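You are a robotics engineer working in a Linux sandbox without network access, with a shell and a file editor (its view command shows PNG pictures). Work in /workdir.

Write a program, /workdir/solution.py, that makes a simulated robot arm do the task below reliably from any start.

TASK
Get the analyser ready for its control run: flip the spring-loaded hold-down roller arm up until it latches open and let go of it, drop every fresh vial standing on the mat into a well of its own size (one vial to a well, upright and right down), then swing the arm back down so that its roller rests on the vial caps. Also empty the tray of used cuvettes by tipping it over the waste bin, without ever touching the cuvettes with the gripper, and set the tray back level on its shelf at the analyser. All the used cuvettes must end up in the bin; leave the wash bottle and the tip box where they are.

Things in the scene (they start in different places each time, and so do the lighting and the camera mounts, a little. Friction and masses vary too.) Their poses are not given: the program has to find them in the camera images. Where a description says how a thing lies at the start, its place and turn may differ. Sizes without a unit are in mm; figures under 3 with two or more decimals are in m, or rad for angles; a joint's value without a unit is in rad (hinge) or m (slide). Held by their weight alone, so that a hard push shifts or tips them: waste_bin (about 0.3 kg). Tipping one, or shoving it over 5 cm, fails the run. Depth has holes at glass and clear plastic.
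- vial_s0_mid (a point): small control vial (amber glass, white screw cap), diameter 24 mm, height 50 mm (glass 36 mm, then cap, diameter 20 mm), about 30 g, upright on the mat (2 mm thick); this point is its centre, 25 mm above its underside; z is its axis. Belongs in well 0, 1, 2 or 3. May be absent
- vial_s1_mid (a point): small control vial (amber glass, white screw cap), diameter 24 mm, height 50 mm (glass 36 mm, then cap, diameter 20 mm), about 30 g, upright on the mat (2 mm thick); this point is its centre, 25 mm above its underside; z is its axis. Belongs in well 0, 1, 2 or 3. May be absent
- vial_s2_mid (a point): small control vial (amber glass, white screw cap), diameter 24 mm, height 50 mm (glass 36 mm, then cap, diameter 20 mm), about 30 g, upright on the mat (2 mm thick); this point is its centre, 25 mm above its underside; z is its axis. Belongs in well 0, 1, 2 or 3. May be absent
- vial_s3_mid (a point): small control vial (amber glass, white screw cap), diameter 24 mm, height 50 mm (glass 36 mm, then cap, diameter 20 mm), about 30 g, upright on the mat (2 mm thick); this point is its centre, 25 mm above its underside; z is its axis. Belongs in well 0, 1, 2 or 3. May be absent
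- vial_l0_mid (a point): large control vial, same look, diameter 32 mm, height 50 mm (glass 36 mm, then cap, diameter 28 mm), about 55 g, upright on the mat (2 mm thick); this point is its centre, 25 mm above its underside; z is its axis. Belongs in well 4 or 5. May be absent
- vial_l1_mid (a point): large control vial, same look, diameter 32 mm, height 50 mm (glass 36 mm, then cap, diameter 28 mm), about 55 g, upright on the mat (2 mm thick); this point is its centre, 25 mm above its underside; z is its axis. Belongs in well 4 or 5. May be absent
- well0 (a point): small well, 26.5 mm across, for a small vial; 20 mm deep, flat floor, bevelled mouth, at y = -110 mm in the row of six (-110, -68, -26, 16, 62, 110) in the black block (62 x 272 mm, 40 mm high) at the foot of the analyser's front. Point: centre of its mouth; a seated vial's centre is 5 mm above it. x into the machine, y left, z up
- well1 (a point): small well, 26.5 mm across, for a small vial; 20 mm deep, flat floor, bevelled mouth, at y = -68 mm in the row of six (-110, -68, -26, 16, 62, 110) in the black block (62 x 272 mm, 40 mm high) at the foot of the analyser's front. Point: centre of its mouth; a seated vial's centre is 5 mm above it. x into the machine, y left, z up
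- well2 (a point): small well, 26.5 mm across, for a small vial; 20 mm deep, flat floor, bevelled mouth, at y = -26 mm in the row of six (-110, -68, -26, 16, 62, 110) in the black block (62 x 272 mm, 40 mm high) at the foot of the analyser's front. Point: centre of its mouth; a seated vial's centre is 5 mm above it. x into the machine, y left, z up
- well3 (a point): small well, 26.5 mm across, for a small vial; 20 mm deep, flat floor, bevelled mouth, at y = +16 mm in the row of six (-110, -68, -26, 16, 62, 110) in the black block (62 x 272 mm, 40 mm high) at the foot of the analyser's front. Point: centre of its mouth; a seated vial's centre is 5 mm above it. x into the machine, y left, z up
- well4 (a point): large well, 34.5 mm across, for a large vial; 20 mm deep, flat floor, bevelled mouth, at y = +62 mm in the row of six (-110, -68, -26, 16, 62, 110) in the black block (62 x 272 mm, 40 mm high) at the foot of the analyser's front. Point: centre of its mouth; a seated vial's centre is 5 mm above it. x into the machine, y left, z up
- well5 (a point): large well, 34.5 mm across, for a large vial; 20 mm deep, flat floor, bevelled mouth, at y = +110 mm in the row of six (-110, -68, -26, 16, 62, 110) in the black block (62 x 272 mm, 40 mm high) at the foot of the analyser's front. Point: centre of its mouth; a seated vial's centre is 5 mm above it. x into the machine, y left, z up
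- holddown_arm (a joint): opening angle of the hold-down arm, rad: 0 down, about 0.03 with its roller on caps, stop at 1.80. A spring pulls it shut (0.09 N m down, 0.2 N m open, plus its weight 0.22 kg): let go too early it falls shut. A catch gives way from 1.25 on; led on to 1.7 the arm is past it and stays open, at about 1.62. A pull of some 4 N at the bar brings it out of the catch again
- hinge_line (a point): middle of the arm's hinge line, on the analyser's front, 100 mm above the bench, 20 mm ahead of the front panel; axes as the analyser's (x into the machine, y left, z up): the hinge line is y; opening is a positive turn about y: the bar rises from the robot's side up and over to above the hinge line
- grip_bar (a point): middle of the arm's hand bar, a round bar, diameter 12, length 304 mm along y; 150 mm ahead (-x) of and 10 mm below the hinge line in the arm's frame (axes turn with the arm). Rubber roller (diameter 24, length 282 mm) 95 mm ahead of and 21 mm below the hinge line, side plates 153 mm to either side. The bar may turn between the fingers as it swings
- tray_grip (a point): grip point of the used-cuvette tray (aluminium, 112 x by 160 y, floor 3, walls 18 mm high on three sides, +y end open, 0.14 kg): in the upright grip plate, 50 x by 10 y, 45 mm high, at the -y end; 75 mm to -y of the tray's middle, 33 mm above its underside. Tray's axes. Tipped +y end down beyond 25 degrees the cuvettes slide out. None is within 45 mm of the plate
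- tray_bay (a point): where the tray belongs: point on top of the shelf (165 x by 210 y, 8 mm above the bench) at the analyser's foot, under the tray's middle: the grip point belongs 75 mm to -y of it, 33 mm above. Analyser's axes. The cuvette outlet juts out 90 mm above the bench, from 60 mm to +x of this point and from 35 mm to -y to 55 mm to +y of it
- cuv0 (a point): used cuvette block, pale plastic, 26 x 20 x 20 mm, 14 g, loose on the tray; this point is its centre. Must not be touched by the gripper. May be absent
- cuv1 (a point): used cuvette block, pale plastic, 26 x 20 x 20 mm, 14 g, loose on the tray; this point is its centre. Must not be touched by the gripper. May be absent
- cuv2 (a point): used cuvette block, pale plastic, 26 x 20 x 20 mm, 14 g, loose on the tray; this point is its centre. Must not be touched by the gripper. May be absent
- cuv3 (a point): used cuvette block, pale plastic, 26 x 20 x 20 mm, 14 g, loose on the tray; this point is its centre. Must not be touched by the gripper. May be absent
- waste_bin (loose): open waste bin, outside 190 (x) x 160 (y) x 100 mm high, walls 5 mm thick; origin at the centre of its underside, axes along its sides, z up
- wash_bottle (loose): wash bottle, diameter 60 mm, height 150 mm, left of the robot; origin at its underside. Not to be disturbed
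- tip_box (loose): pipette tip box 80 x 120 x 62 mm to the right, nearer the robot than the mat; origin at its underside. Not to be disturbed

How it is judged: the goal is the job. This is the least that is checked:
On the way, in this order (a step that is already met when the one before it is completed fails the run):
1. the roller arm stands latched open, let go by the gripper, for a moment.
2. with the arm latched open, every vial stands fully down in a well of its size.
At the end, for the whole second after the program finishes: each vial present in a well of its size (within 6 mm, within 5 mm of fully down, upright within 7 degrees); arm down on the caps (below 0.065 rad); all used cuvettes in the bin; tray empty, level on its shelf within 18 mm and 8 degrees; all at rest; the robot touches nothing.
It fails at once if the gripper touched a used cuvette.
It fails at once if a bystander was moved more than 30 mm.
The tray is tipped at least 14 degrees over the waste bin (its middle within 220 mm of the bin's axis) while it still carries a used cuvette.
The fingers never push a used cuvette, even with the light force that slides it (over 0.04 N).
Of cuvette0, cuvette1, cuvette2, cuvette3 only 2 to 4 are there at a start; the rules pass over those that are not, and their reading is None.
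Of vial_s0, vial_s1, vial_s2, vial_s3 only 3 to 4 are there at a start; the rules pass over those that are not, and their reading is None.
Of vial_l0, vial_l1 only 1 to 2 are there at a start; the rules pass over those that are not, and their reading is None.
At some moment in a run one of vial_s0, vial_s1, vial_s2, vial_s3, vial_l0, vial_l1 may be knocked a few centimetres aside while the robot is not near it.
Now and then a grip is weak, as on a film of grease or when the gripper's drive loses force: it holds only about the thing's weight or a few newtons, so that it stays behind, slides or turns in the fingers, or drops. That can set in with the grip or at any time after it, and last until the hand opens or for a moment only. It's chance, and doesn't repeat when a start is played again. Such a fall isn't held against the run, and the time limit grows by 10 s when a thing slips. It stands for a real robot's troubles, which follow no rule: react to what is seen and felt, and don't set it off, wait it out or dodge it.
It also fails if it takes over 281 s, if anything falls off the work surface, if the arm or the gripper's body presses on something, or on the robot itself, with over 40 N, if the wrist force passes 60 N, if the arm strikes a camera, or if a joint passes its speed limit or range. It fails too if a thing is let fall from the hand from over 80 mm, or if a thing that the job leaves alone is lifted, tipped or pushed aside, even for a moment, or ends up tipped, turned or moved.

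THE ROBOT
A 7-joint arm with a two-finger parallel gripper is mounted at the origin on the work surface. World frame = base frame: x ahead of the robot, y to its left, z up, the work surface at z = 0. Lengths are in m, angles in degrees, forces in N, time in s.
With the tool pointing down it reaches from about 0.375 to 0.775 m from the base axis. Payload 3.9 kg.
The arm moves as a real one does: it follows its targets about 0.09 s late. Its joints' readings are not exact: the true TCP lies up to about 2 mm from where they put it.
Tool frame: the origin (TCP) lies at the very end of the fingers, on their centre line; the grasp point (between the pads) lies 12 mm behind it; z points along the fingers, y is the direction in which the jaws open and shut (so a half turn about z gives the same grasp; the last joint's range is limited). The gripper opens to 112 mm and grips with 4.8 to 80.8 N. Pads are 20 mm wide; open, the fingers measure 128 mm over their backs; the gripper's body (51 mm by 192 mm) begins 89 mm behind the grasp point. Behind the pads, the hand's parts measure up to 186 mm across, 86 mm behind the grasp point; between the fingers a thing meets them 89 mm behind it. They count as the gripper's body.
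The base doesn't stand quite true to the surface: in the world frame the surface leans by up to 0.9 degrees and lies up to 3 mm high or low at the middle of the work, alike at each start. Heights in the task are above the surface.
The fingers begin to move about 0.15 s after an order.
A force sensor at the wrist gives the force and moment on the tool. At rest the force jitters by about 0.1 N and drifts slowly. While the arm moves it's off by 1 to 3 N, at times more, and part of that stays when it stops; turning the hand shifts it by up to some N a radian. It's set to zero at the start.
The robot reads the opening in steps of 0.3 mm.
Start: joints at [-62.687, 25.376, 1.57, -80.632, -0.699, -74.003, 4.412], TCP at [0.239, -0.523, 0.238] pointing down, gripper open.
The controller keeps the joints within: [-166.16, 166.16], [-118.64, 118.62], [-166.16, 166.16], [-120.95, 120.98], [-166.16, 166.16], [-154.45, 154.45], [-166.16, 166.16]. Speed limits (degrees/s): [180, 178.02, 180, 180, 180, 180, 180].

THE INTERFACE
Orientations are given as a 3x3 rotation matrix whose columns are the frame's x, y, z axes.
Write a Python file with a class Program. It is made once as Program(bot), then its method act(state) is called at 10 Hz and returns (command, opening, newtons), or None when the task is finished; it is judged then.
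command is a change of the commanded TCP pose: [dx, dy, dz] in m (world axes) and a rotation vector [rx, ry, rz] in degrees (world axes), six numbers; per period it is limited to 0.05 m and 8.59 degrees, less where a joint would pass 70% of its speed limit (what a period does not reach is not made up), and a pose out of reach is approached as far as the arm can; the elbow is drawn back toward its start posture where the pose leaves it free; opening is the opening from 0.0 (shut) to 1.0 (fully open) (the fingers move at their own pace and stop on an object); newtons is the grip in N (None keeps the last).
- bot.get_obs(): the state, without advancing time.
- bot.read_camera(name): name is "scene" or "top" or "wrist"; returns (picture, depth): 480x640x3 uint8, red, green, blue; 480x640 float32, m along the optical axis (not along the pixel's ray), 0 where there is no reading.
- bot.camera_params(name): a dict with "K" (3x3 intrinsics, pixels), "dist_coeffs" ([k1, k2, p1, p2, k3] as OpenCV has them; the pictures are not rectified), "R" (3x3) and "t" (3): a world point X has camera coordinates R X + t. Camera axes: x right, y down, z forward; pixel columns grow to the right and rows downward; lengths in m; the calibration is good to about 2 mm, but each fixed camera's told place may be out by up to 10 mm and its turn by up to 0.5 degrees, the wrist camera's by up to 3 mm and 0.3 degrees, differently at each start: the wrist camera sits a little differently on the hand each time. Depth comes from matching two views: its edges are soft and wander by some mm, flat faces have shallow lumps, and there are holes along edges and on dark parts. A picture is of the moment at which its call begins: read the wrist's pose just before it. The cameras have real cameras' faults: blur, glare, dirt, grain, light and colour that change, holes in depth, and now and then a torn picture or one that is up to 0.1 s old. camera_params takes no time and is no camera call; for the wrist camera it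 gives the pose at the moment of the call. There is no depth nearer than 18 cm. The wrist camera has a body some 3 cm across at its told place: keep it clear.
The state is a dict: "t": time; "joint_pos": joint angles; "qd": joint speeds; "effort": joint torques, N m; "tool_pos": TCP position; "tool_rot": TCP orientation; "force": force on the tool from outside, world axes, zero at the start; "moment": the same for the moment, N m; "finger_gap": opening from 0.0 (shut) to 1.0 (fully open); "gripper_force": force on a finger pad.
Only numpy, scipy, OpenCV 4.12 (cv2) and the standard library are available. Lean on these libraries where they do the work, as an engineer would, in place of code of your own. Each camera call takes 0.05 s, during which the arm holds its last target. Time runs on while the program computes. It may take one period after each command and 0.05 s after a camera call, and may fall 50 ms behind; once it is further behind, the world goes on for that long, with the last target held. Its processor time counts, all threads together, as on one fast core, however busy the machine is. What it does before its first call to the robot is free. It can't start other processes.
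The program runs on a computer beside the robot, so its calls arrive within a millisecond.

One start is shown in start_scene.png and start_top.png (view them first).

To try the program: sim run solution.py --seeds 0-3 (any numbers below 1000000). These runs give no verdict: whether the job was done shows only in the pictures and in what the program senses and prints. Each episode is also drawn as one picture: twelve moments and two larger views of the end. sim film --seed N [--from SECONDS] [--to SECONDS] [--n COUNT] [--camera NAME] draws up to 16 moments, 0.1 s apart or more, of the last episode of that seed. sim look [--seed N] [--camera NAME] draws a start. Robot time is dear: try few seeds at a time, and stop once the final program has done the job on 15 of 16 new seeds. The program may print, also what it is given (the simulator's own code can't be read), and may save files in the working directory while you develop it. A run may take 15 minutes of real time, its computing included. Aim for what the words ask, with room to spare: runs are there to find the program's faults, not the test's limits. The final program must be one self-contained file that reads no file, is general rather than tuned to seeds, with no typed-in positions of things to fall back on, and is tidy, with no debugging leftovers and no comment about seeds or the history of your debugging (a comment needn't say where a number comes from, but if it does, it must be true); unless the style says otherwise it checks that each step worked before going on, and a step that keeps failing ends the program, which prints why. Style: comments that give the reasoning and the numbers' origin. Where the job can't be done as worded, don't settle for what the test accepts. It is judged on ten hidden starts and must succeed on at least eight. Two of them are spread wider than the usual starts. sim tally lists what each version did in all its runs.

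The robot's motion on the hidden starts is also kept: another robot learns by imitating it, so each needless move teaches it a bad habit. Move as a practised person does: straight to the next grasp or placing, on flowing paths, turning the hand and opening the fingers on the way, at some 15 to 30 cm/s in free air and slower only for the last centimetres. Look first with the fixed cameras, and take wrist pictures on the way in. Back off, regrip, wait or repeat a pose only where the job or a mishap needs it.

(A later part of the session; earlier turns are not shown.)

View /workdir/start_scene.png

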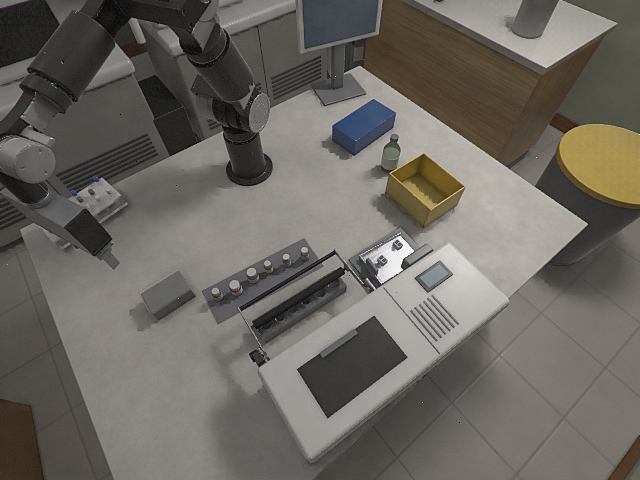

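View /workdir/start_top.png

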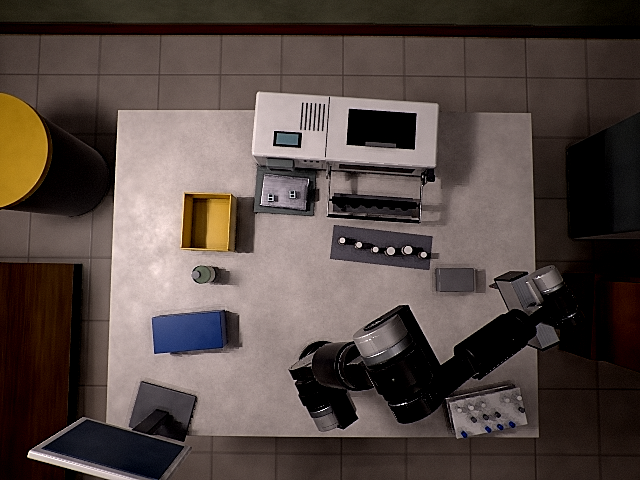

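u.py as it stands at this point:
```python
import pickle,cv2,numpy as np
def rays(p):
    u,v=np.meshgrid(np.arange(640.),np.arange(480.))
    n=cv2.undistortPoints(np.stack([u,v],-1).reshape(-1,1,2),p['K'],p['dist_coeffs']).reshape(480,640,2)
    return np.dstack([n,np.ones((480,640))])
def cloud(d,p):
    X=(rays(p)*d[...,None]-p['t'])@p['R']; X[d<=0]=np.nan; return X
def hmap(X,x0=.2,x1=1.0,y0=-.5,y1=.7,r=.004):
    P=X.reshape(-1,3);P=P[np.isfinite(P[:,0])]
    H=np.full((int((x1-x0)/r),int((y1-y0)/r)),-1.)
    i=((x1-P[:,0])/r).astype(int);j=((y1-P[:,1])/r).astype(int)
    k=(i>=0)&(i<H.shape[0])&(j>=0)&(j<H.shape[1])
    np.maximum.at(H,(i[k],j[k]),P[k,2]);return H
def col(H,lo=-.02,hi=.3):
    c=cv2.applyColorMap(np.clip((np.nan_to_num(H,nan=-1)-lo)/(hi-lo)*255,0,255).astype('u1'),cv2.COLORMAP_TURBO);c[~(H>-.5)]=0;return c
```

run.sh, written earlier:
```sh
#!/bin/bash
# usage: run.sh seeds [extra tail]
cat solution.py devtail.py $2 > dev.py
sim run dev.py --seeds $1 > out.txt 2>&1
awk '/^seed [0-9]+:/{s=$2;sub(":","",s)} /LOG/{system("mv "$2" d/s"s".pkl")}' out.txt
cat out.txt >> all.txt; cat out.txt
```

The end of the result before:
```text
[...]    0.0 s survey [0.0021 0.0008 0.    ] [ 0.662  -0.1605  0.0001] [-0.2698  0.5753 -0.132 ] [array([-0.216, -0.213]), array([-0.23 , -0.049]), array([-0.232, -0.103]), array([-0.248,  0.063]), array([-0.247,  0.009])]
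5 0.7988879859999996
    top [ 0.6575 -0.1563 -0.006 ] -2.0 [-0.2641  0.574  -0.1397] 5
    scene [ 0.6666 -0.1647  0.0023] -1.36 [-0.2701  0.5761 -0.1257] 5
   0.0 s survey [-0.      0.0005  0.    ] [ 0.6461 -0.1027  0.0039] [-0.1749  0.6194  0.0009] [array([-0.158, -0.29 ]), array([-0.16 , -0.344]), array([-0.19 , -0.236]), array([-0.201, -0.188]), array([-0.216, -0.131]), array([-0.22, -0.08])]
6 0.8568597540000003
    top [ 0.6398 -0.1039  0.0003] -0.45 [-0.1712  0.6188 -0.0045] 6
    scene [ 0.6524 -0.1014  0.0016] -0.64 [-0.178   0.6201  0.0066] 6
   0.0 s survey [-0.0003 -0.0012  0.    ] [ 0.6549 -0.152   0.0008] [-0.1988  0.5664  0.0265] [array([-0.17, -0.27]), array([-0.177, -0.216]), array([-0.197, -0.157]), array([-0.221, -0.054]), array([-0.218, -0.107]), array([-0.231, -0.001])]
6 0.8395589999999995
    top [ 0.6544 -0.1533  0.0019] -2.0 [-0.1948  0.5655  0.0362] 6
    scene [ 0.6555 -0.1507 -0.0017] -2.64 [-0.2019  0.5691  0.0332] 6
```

```bash
cd /workdir; ./run.sh 3
```

```text
seed 3: stopped at 58.80 s: the program stopped with an error, or used up its computing time (58.8 s, 0.1 s of it while the program computed)
  peaks (forces smoothed over 0.04 s; joint_speed as a share of its limit): {'wrist_N': 28.25, 'joint_speed': 0.47}
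  printed:
    Traceback (most recent call last):
      File "/workdir/dev.py", line 624, in act
        fn='d/r%d.pkl'%(_tm.time_ns()//1000%10**9); _pk.dump(dict(log=s._log,pics=s._pics,rays=s.rays,fin=fin),open(fn,'wb')); print('LOG',fn)
                                                    ~~~~~~~~^^^^^^^^^^^^^^^^^^^^^^^^^^^^^^^^^^^^^^^^^^^^^^^^^^^^^^^^^^^^^^^^^
    OSError: [Errno 27] File too large
       0.0 s survey [ 0.0003 -0.0003  0.    ] [ 0.6332 -0.1567  0.003 ] [-0.0737  0.5269  0.0452] [array([-0.188,  0.119]), array([-0.191,  0.007]), array([-0.201,  0.061]), array([-0.201, -0.044]), array([-0.2  , -0.102]), array([-0.217, -0.153])]
       2.6 s refine [[-0.0008 -0.0018 -0.0024 -0.0009  0.     -0.0118]
     [-0.001  -0.0018 -0.0025 -0.001   0.     -0.0088]
     [-0.001  -0.0019 -0.0025 -0.0009  0.     -0.0115]]
       4.0 s bar True 0.011574665477252454
       6.2 s swung True 0.011574665477252454
       9.1 s refine [[-0.0091  0.0037 -0.0016 -0.0026  0.0079  0.0063]
     [-0.0096  0.0036 -0.0017 -0.0025  0.0077  0.0053]
     [-0.0098  0.0035 -0.0017 -0.0024  0.0076  0.0055]]
      10.4 s vial Vial(xy=array([-0.2173, -0.1529]), dia=None) [Vial(xy=array([-0.2184, -0.155 ]), dia=0.024), Vial(xy=array([-0.2184, -0.1552]), dia=0.024), Vial(xy=array([-0.2185, -0.1552]), dia=0.024)] 0.0
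      11.7 s grip True 0.023480035682426403 [-0.0016 -0.0027] 0.026910175802562462
      13.1 s mouth [ 0.0015 -0.0019  0.0316]
      13.8 s seat True [ 0.0004 -0.      0.0023] [-0.3 -0.6  1. ]
      15.7 s vial Vial(xy=array([-0.2004, -0.102 ]), dia=None) [Vial(xy=array([-0.2023, -0.1038]), dia=0.024), Vial(xy=array([-0.2021, -0.1039]), dia=0.024), Vial(xy=array([-0.2022, -0.104 ]), dia=0.024)] 0.0
      16.9 s grip True 0.023480035682426403 [-0.0001 -0.0004] 0.02698993814206981
      18.2 s mouth [ 0.0012 -0.0027  0.0317]
      18.9 s seat True [0.0008 0.     0.0025] [-0.5 -2.1  0.8]
      20.9 s vial Vial(xy=array([-0.2006, -0.0443]), dia=None) [Vial(xy=array([-0.2012, -0.0441]), dia=0.032), Vial(xy=array([-0.201 , -0.0443]), dia=0.032), Vial(xy=array([-0.201 , -0.0443]), dia=0.032)] 20.0
      22.1 s grip True 0.031416949152542374 [-0.0014 -0.0018] 0.02724706466384911
      23.6 s mouth [ 0.0015 -0.0013  0.0324]
      24.3 s seat True [-0.0003 -0.0025  0.0024] [-0.4  1.2  0.8]
      26.4 s vial Vial(xy=array([-0.1906,  0.0066]), dia=None) [Vial(xy=array([-0.1939,  0.0049]), dia=0.024), Vial(xy=array([-0.1938,  0.0046]), dia=0.024), Vial(xy=array([-0.1936,  0.0046]), dia=0.024)] 35.0
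      27.6 s grip True 0.02314933095450491 [-0.0005 -0.0006] 0.02718118077104791
      29.1 s mouth [ 0.0021 -0.0003  0.0327]
      29.9 s seat True [-0.0002 -0.0019  0.0024] [ 0.7 -0.2  0.8]
      32.1 s vial Vial(xy=array([-0.201,  0.061]), dia=None) [Vial(xy=array([-0.203 ,  0.0601]), dia=0.024), Vial(xy=array([-0.2028,  0.0601]), dia=0.024), Vial(xy=array([-0.2026,  0.0603]), dia=0.024)] 65.0
      33.4 s grip True 0.02314933095450491 [ 0.0002 -0.0007] 0.027563417068389065
      35.2 s mouth [0.0025 0.0008 0.0327]
      35.9 s seat True [ 0.0004 -0.0003  0.0025] [ 0.6 -0.8  0.6]
      38.3 s vial Vial(xy=array([-0.1875,  0.1187]), dia=None) [Vial(xy=array([-0.1898,  0.1155]), dia=0.032), Vial(xy=array([-0.1898,  0.1158]), dia=0.032), Vial(xy=array([-0.1897,  0.1156]), dia=0.032)] 70.0
      39.5 s grip True 0.031416949152542374 [ 0.0004 -0.0006] 0.02762536858464954
      41.4 s mouth [0.0023 0.0008 0.0329]
      42.0 s seat True [ 0.0006 -0.      0.0026] [-0.4 -1.2  0.2]
      45.5 s bar True 0.011574665477252454
      47.6 s swung True 0.011574665477252454
      50.5 s plate [array([-0.0775,  0.2323, -0.0423]), array([-0.0779,  0.2321, -0.0319]), array([-0.0774,  0.232 , -0.0494])]
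      52.0 s plate True 0.00959043710972346
      52.0 s tip 0.0 0.6784651716225405
      58.6 s done
seed 3 drawn, picture: /workdir/pics/film_10_3.png
1 run
sh: -c: line 1: syntax error near unexpected token `('
sh: -c: line 1: `mv _pk.dump(dict(log=s._log,pics=s._pics,rays=s.rays,fin=fin),open(fn,'wb')); d/s3.pkl'
```

View /workdir/pics/film_10_3.png

```bash
cd /workdir; ls -la d | tail -5; df -h . | tail -1
```

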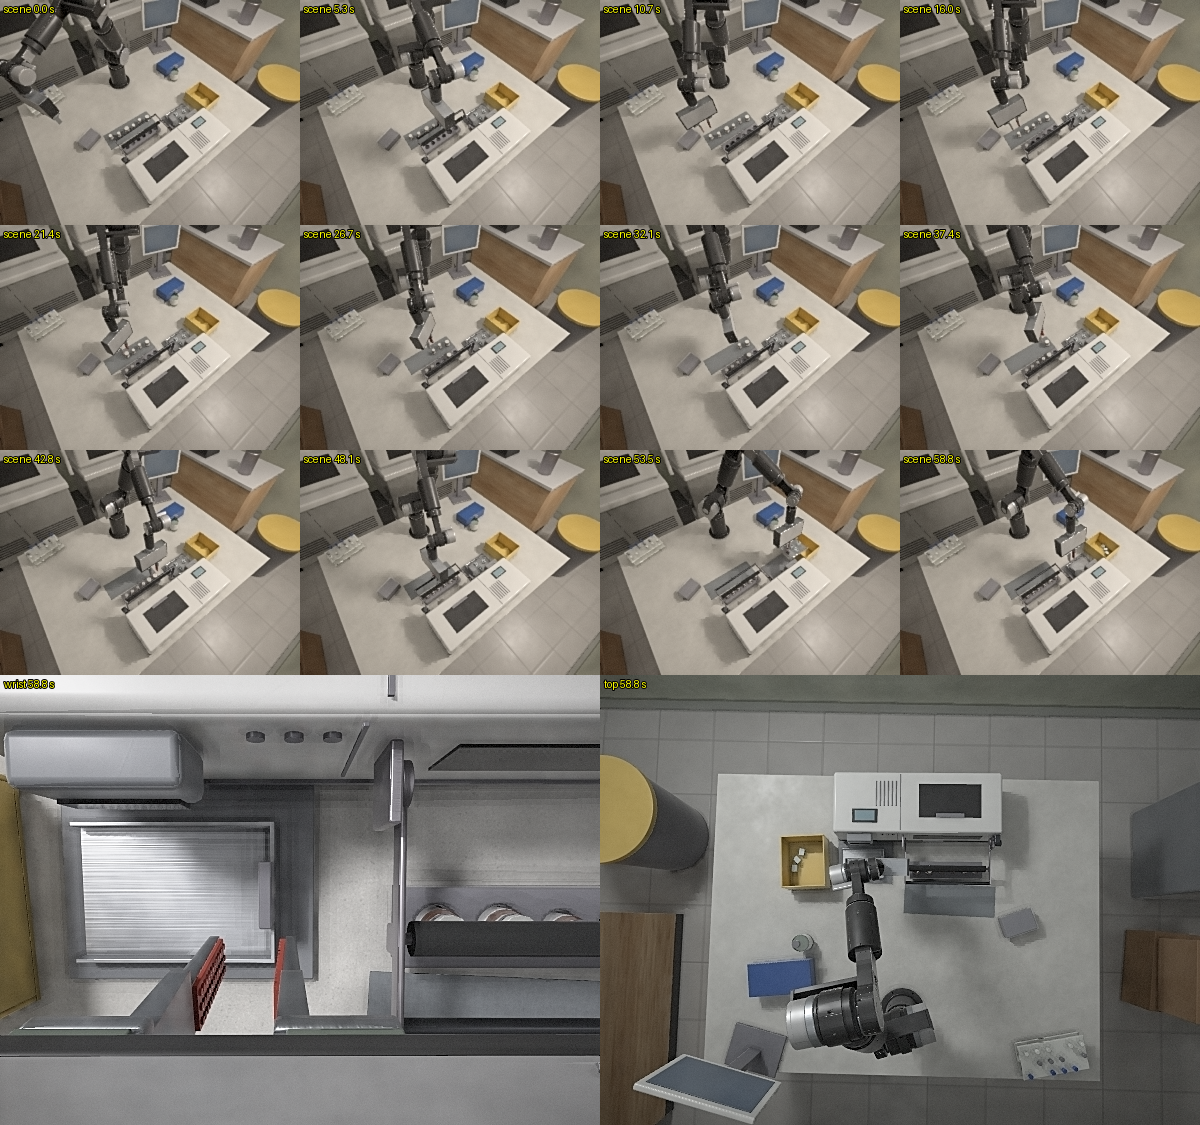

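```text
-rw-r--r-- 1 agent agent 19356424 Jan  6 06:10 c5.pkl
-rw-r--r-- 1 agent agent 19356424 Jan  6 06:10 c6.pkl
-rw-r--r-- 1 agent agent 19356424 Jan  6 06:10 c7.pkl
-rw-r--r-- 1 agent agent 15158171 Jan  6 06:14 ex.pkl
-rw-r--r-- 1 agent agent 67108864 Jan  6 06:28 r902596132.pkl
/dev/vda        252G  2.0G   80G   3% /
```

```bash
cd /workdir; rm d/r*.pkl
python3 - <<'E'
s=open('devtail.py').read()
s=s.replace("""            fin={n""","""            for p in s._pics:
                p['rgb']=cv2.imencode('.jpg',p['rgb'],[1,93])[1]; p['depth']=cv2.imencode('.png',(np.nan_to_num(p['depth'])*2e4).clip(0,65535).astype('u2'))[1]
            fin={n""").replace("print('LOG',fn)","print('LO'+'G',fn)")
open('devtail.py','w').write(s)
E
cat > L.py <<'E'
import pickle,cv2,numpy as np,solution as S
from u import col
np.set_printoptions(suppress=True,precision=4,linewidth=200)
def load(s):
    D=pickle.load(open(f'd/s{s}.pkl','rb'))
    for p in D['pics']:
        v=S.View(cv2.imdecode(p['rgb'],1),cv2.imdecode(p['depth'],-1).astype('f4')/2e4,D['rays'][p['name']],p['rot'],p['eye'])
        p['F']=S.Frame(*p['frame']);p['v']=v.set_frame(p['F'])
    return D
def show(D,a,b,k=1):
    for l in [l for l in D['log'] if a<=l['st']['t']<=b][::k]:
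        st=l['st'];print('%.2f'%st['t'],(l['tcp']*1e3).round(1),((l['q'][:3]-l['tcp'])*1e3).round(1),np.degrees(l['q'][3:]).round(0),'F',l['f'].round(1),'M',st['moment'].round(2),'gap %.1f gf %.1f'%(st['finger_gap']*112,st['gripper_force']),st['joint_pos'].round(0).astype(int),'cpu%.2f'%l['cpu'])
def pair(p,lo=-.01,hi=.12): 
    im=np.hstack([p['v'].rgb[:,:,::-1],col(p['v'].z,lo,hi)]).copy();cv2.putText(im,'%.1f'%p['t'],(5,470),0,1,(0,255,255),2);return im
E
./run.sh 0,2,5,6 | grep -v '^     \['
```

```text
seed 0: ran (59.78 s, 0.18 s of it while the program computed)
  peaks (forces smoothed over 0.04 s; joint_speed as a share of its limit): {'wrist_N': 27.96, 'joint_speed': 0.44}
  printed:
       0.0 s survey [-0.0017  0.0005  0.    ] [ 0.6544 -0.1828  0.0026] [-0.2963  0.6106  0.1156] [array([-0.183, -0.021]), array([-0.178, -0.185]), array([-0.197,  0.036]), array([-0.189, -0.129]), array([-0.199, -0.072]), array([-0.187, -0.24 ])]
       2.6 s refine [[-0.0014 -0.0052 -0.0037  0.0004  0.      0.0021]
       4.0 s bar True 0.011574665477252454
       6.2 s swung True 0.011574665477252454
       9.1 s refine [[-0.0115  0.0053 -0.0019 -0.0024  0.0037  0.0032]
      10.8 s vial Vial(xy=array([-0.1872, -0.2401]), dia=None) [Vial(xy=array([-0.1873, -0.2392]), dia=0.032), Vial(xy=array([-0.1883, -0.2396]), dia=0.032), Vial(xy=array([-0.1885, -0.2393]), dia=0.032)] 0.0
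      12.0 s grip True 0.031416949152542374 [-0.0004 -0.0013] 0.026762429958175606
      14.0 s mouth [ 0.0011 -0.0006  0.0317]
      14.7 s seat True [-0.0005 -0.0016  0.0022] [ 0.3 -0.7 -0.4]
      17.1 s vial Vial(xy=array([-0.1777, -0.1855]), dia=None) [Vial(xy=array([-0.178 , -0.1836]), dia=0.024), Vial(xy=array([-0.1776, -0.1837]), dia=0.024), Vial(xy=array([-0.1778, -0.1839]), dia=0.024)] 0.0
      18.4 s grip True 0.023480035682426403 [-0.0001 -0.0002] 0.026760454313084107
      19.6 s mouth [ 0.0008 -0.0021  0.0319]
      20.4 s seat True [ 0.0011 -0.0002  0.0031] [-0.6 -8.4  2.2]
      22.1 s vial Vial(xy=array([-0.1886, -0.1287]), dia=None) [Vial(xy=array([-0.1879, -0.1287]), dia=0.024), Vial(xy=array([-0.188, -0.129]), dia=0.024), Vial(xy=array([-0.1987, -0.0718]), dia=0.024)] 0.0
      23.4 s grip True 0.023480035682426403 [-0.0004 -0.0011] 0.02716185822145366
      24.7 s mouth [ 0.0021 -0.0005  0.0319]
      25.0 s seat False [ 0.0022 -0.0001  0.0185] [-2.5 -1.5 18.2]
      26.8 s vial Vial(xy=array([-0.1995, -0.0721]), dia=None) [Vial(xy=array([-0.1991, -0.0713]), dia=0.024), Vial(xy=array([-0.199 , -0.0719]), dia=0.024), Vial(xy=array([-0.1994, -0.0723]), dia=0.024)] 0.0
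      28.1 s grip True 0.023480035682426403 [-0.     -0.0006] 0.02699220041780112
      29.4 s mouth [ 0.0017 -0.0019  0.0318]
      30.1 s seat False [ 0.0016 -0.0006  0.0044] [-7.6 -2.4 30.1]
      31.9 s vial Vial(xy=array([-0.1829, -0.0207]), dia=None) [Vial(xy=array([-0.1977,  0.0338]), dia=0.024), Vial(xy=array([-0.1976,  0.0336]), dia=0.024), Vial(xy=array([-0.1843, -0.0198]), dia=0.032)] 0.0
      33.2 s grip True 0.02314933095450491 [0.0004 0.0001] 0.027385910594840236
      34.5 s mouth [ 0.0027 -0.0002  0.0327]
      35.2 s seat True [ 0.0002 -0.0025  0.0025] [-0.7  0.1 -0.5]
      37.1 s vial Vial(xy=array([-0.1971,  0.0355]), dia=None) [Vial(xy=array([-0.1851, -0.0182]), dia=0.032), Vial(xy=array([-0.185 , -0.0188]), dia=0.032), Vial(xy=array([-0.1849, -0.0188]), dia=0.032)] 25.0
      38.5 s grip True 0.031416949152542374 [-0.0003 -0.0007] 0.02745595914527621
      40.0 s mouth [ 0.0012 -0.0029  0.0326]
      40.4 s seat False [0.0015 0.0003 0.0183] [-2.3 -0.9 17.2]
      43.9 s bar True 0.011574665477252454
      46.0 s swung True 0.011574665477252454
      48.9 s plate [array([-0.0667,  0.2367,  0.0229]), array([-0.0664,  0.2365,  0.0265]), array([-0.0665,  0.2364,  0.0255])]
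      50.3 s plate True 0.00959043710972346
      50.3 s tip 0.0 0.6454313716024193
      58.2 s done
    LOG d/r203980541.pkl
seed 2: ran (49.97 s, 0.17 s of it while the program computed)
  peaks (forces smoothed over 0.04 s; joint_speed as a share of its limit): {'wrist_N': 22.9, 'joint_speed': 0.44}
  printed:
       0.0 s survey [-0.0023  0.0001  0.    ] [ 0.6499 -0.1771 -0.0021] [-0.2744  0.6031 -0.0613] [array([-0.195,  0.124]), array([-0.213,  0.01 ]), array([-0.212, -0.044]), array([-0.222, -0.1  ])]
       2.6 s refine [[-0.0024 -0.0007 -0.0005 -0.0045  0.     -0.0039]
       4.0 s bar True 0.011574665477252454
       6.2 s swung True 0.011574665477252454
       9.1 s refine [[-0.002   0.0017 -0.0006 -0.0004 -0.0028  0.0018]
      10.3 s vial Vial(xy=array([-0.2215, -0.0999]), dia=None) [Vial(xy=array([-0.2234, -0.1012]), dia=0.024), Vial(xy=array([-0.2235, -0.1014]), dia=0.024), Vial(xy=array([-0.2235, -0.1013]), dia=0.024)] 0.0
      11.6 s grip True 0.023480035682426403 [-0.0012 -0.0033] 0.02712871090647708
      13.0 s mouth [ 0.002  -0.002   0.0326]
      13.7 s seat True [0.0006 0.0002 0.0025] [ 0.  0. -0.]
      15.7 s vial Vial(xy=array([-0.2122, -0.0444]), dia=None) [Vial(xy=array([-0.2148, -0.0462]), dia=0.024), Vial(xy=array([-0.2148, -0.0464]), dia=0.024), Vial(xy=array([-0.2149, -0.0463]), dia=0.024)] 14.999999999999998
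      16.9 s grip True 0.023480035682426403 [-0.0015 -0.0025] 0.02725281035960259
      18.4 s mouth [ 0.002  -0.0015  0.0328]
      19.1 s seat True [-0.     -0.0013  0.0024] [-1.1  0.3 -0.4]
      21.2 s vial Vial(xy=array([-0.213 ,  0.0102]), dia=None) [Vial(xy=array([-0.2143,  0.0075]), dia=0.024), Vial(xy=array([-0.2142,  0.0074]), dia=0.024), Vial(xy=array([-0.2143,  0.0074]), dia=0.024)] 45.0
      22.5 s grip True 0.023480035682426403 [ 0.0006 -0.0006] 0.027284004588992
      24.1 s mouth [0.0029 0.0008 0.033 ]
      24.8 s seat True [ 0.0004 -0.0003  0.0023] [-0.4  0.   0.1]
      27.1 s vial Vial(xy=array([-0.1946,  0.1241]), dia=None) [Vial(xy=array([-0.1984,  0.1224]), dia=0.032), Vial(xy=array([-0.1982,  0.1226]), dia=0.032), Vial(xy=array([-0.1982,  0.1227]), dia=0.032)] 55.0
      28.4 s grip True 0.031416949152542374 [ 0.0006 -0.0007] 0.02732977576790683
      30.1 s mouth [0.0027 0.0015 0.0327]
      30.8 s seat True [ 0.0003 -0.0001  0.0023] [-0.4 -0.   0.1]
      34.2 s bar True 0.011574665477252454
      36.4 s swung True 0.011574665477252454
      39.2 s plate [array([-0.075 ,  0.2351, -0.058 ]), array([-0.0747,  0.235 , -0.0547]), array([-0.0746,  0.2349, -0.0523])]
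      40.7 s plate True 0.00959043710972346
      40.7 s tip 0.0 0.6405141699152869
      48.5 s done
    LOG d/r163154290.pkl
seed 5: ran (56.73 s, 0.17 s of it while the program computed)
  peaks (forces smoothed over 0.04 s; joint_speed as a share of its limit): {'wrist_N': 22.53, 'joint_speed': 0.47}
  printed:
       0.0 s survey [0.0023 0.0007 0.    ] [ 0.6621 -0.1609  0.    ] [-0.2695  0.5747 -0.1255] [array([-0.216, -0.211]), array([-0.23 , -0.048]), array([-0.232, -0.102]), array([-0.248,  0.064]), array([-0.248,  0.01 ])]
       2.8 s refine [[-0.0027 -0.002  -0.0019  0.0003  0.     -0.0088]
       4.1 s bar True 0.011574665477252454
       6.3 s swung True 0.011574665477252454
       9.2 s refine [[-0.0044  0.0021 -0.001  -0.0014  0.0065  0.0018]
      10.8 s vial Vial(xy=array([-0.2165, -0.2113]), dia=None) [Vial(xy=array([-0.2155, -0.2163]), dia=0.024), Vial(xy=array([-0.2155, -0.2163]), dia=0.024), Vial(xy=array([-0.2156, -0.2164]), dia=0.024)] 0.0
      12.0 s grip True 0.023480035682426403 [-0.0016 -0.0027] 0.02683027866956953
      13.5 s mouth [ 0.0008 -0.0024  0.0317]
      14.2 s seat True [-0.0003 -0.0012  0.0024] [1.2 0.2 0.6]
      16.2 s vial Vial(xy=array([-0.232 , -0.1021]), dia=None) [Vial(xy=array([-0.23  , -0.1071]), dia=0.024), Vial(xy=array([-0.2301, -0.107 ]), dia=0.024), Vial(xy=array([-0.2301, -0.1074]), dia=0.024)] 0.0
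      17.5 s grip True 0.023480035682426403 [ 0.     -0.0003] 0.02698934092718309
      18.9 s mouth [ 0.0018 -0.0017  0.0321]
      19.6 s seat True [0.0014 0.0005 0.0027] [ 0.3 -6.3  2.2]
      21.6 s vial Vial(xy=array([-0.2296, -0.0477]), dia=None) [Vial(xy=array([-0.2305, -0.0523]), dia=0.024), Vial(xy=array([-0.2304, -0.0522]), dia=0.024), Vial(xy=array([-0.2303, -0.0524]), dia=0.024)] 25.0
      22.8 s grip True 0.023480035682426403 [-0.0021 -0.0022] 0.027368363511687047
      24.3 s mouth [ 0.002  -0.0014  0.033 ]
      25.0 s seat True [-0.0001 -0.0017  0.0024] [ 0.3 -0.4  0.9]
      27.4 s vial Vial(xy=array([-0.2475,  0.0097]), dia=None) [Vial(xy=array([-0.2506,  0.0057]), dia=0.032), Vial(xy=array([-0.2506,  0.0057]), dia=0.032), Vial(xy=array([-0.2506,  0.0057]), dia=0.032)] 65.0
      28.7 s grip True 0.031416949152542374 [ 0.0001 -0.0008] 0.027494421520520285
      30.6 s mouth [0.0024 0.0007 0.0328]
      31.3 s seat True [ 0.0002 -0.001   0.0024] [-0.8 -1.2 -0.1]
      33.9 s vial Vial(xy=array([-0.2485,  0.0638]), dia=None) [Vial(xy=array([-0.2499,  0.0619]), dia=0.024), Vial(xy=array([-0.25  ,  0.0619]), dia=0.024), Vial(xy=array([-0.2499,  0.0617]), dia=0.024)] 85.0
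      35.1 s grip True 0.023480035682426403 [-0.     -0.0007] 0.027624287436563515
      37.2 s mouth [0.0028 0.0019 0.0328]
      37.9 s seat True [ 0.0005 -0.0005  0.0026] [ 0.6 -0.7 -0.5]
      41.3 s bar True 0.011574665477252454
      43.4 s swung True 0.011574665477252454
      46.3 s plate [array([-0.0788,  0.2319, -0.0486]), array([-0.0792,  0.2319, -0.061 ]), array([-0.0789,  0.2318, -0.0526])]
      47.8 s plate True 0.00959043710972346
      47.8 s tip 0.0 0.6299039929274224
      55.2 s done
    LOG d/r187790941.pkl
seed 6: ran (63.02 s, 0.22 s of it while the program computed)
  peaks (forces smoothed over 0.04 s; joint_speed as a share of its limit): {'wrist_N': 36.41, 'joint_speed': 0.47}
  printed:
       0.0 s survey [0.0001 0.0006 0.    ] [ 0.646  -0.1029  0.004 ] [-0.1763  0.6191  0.0007] [array([-0.158, -0.29 ]), array([-0.16 , -0.344]), array([-0.19 , -0.235]), array([-0.201, -0.188]), array([-0.216, -0.131]), array([-0.22, -0.08])]
       2.9 s refine [[-0.0029 -0.0042 -0.0038 -0.0025  0.     -0.0117]
       4.2 s bar True 0.011574665477252454
       6.4 s swung True 0.011574665477252454
       9.3 s refine [[-0.0087  0.0027 -0.0013 -0.0024  0.0056  0.0015]
      11.3 s vial Vial(xy=array([-0.1599, -0.3442]), dia=None) [Vial(xy=array([-0.1543, -0.3456]), dia=0.024), Vial(xy=array([-0.1543, -0.3456]), dia=0.024), Vial(xy=array([-0.1544, -0.3457]), dia=0.024)] 0.0
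      12.5 s grip True 0.023480035682426403 [-0.0004 -0.0007] 0.026773259110809276
      14.3 s mouth [-0.0003 -0.0007  0.0317]
      14.6 s seat False [ 0.0002 -0.0019  0.0173] [ 2.2  2.1 12. ]
      16.7 s vial Vial(xy=array([-0.1578, -0.2896]), dia=None) [Vial(xy=array([-0.1536, -0.2906]), dia=0.032), Vial(xy=array([-0.1535, -0.2909]), dia=0.032), Vial(xy=array([-0.1536, -0.2908]), dia=0.032)] 0.0
      18.0 s grip True 0.031416949152542374 [-0.0016 -0.0021] 0.026932548687166092
      20.2 s mouth [-0.0008 -0.001   0.0312]
      20.5 s seat False [ 0.     -0.0022  0.0169] [1.3 1.6 6.3]
      23.0 s vial Vial(xy=array([-0.1896, -0.2354]), dia=None) [Vial(xy=array([-0.1886, -0.2377]), dia=0.032), Vial(xy=array([-0.1885, -0.2378]), dia=0.032), Vial(xy=array([-0.1885, -0.2379]), dia=0.032)] -25.0
      24.2 s grip True 0.031416949152542374 [ 0.0002 -0.0008] 0.026485704810453228
      26.4 s mouth [0.0011 0.0002 0.0311]
      27.1 s seat True [-0.0004 -0.0006  0.0025] [ 0.8 -1.3  1.2]
      29.7 s vial Vial(xy=array([-0.2009, -0.188 ]), dia=None) [Vial(xy=array([-0.1993, -0.1891]), dia=0.024), Vial(xy=array([-0.1994, -0.1892]), dia=0.024), Vial(xy=array([-0.1993, -0.1893]), dia=0.024)] 0.0
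      31.0 s grip True 0.023480035682426403 [ 0.0001 -0.0001] 0.027017046143216594
      32.5 s mouth [ 0.0069 -0.0034  0.036 ]
      33.1 s seat False [ 0.0123 -0.0009  0.0144] [ 5.8  1.5 10.4]
      35.1 s vial Vial(xy=array([-0.2158, -0.1306]), dia=None) [Vial(xy=array([-0.2134, -0.132 ]), dia=0.024), Vial(xy=array([-0.2132, -0.1321]), dia=0.024), Vial(xy=array([-0.2132, -0.1323]), dia=0.024)] 5.0
      36.3 s grip True 0.023480035682426403 [-0.     -0.0002] 0.026362548472021293
      37.8 s mouth [ 0.002  -0.0009  0.0315]
      38.1 s seat False [0.0025 0.0014 0.018 ] [-4.3 -3.1 19.7]
      40.3 s vial Vial(xy=array([-0.2203, -0.08  ]), dia=None) [Vial(xy=array([-0.2202, -0.0814]), dia=0.024), Vial(xy=array([-0.2202, -0.0815]), dia=0.024), Vial(xy=array([-0.2199, -0.0814]), dia=0.024)] 45.0
      41.6 s grip True 0.023480035682426403 [-0.0018 -0.0008] 0.026694087919120372
      43.3 s mouth [ 0.0017 -0.0007  0.0325]
      44.0 s seat True [-0.0001 -0.0018  0.002 ] [ 0.5 -0.3  0. ]
      47.6 s bar True 0.011574665477252454
      49.7 s swung True 0.011574665477252454
      52.6 s plate [array([-0.0684,  0.2338, -0.0092]), array([-0.0687,  0.2336, -0.0109]), array([-0.0681,  0.2336, -0.0331])]
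      54.0 s plate True 0.00959043710972346
      54.0 s tip 0.0 0.7396097445222537
      61.5 s done
    LOG d/r262614008.pkl
seed 0 drawn, picture: /workdir/pics/film_14_0.png
seed 2 drawn, picture: /workdir/pics/film_14_2.png
seed 5 drawn, picture: /workdir/pics/film_14_5.png
seed 6 drawn, picture: /workdir/pics/film_14_6.png
4 run
```

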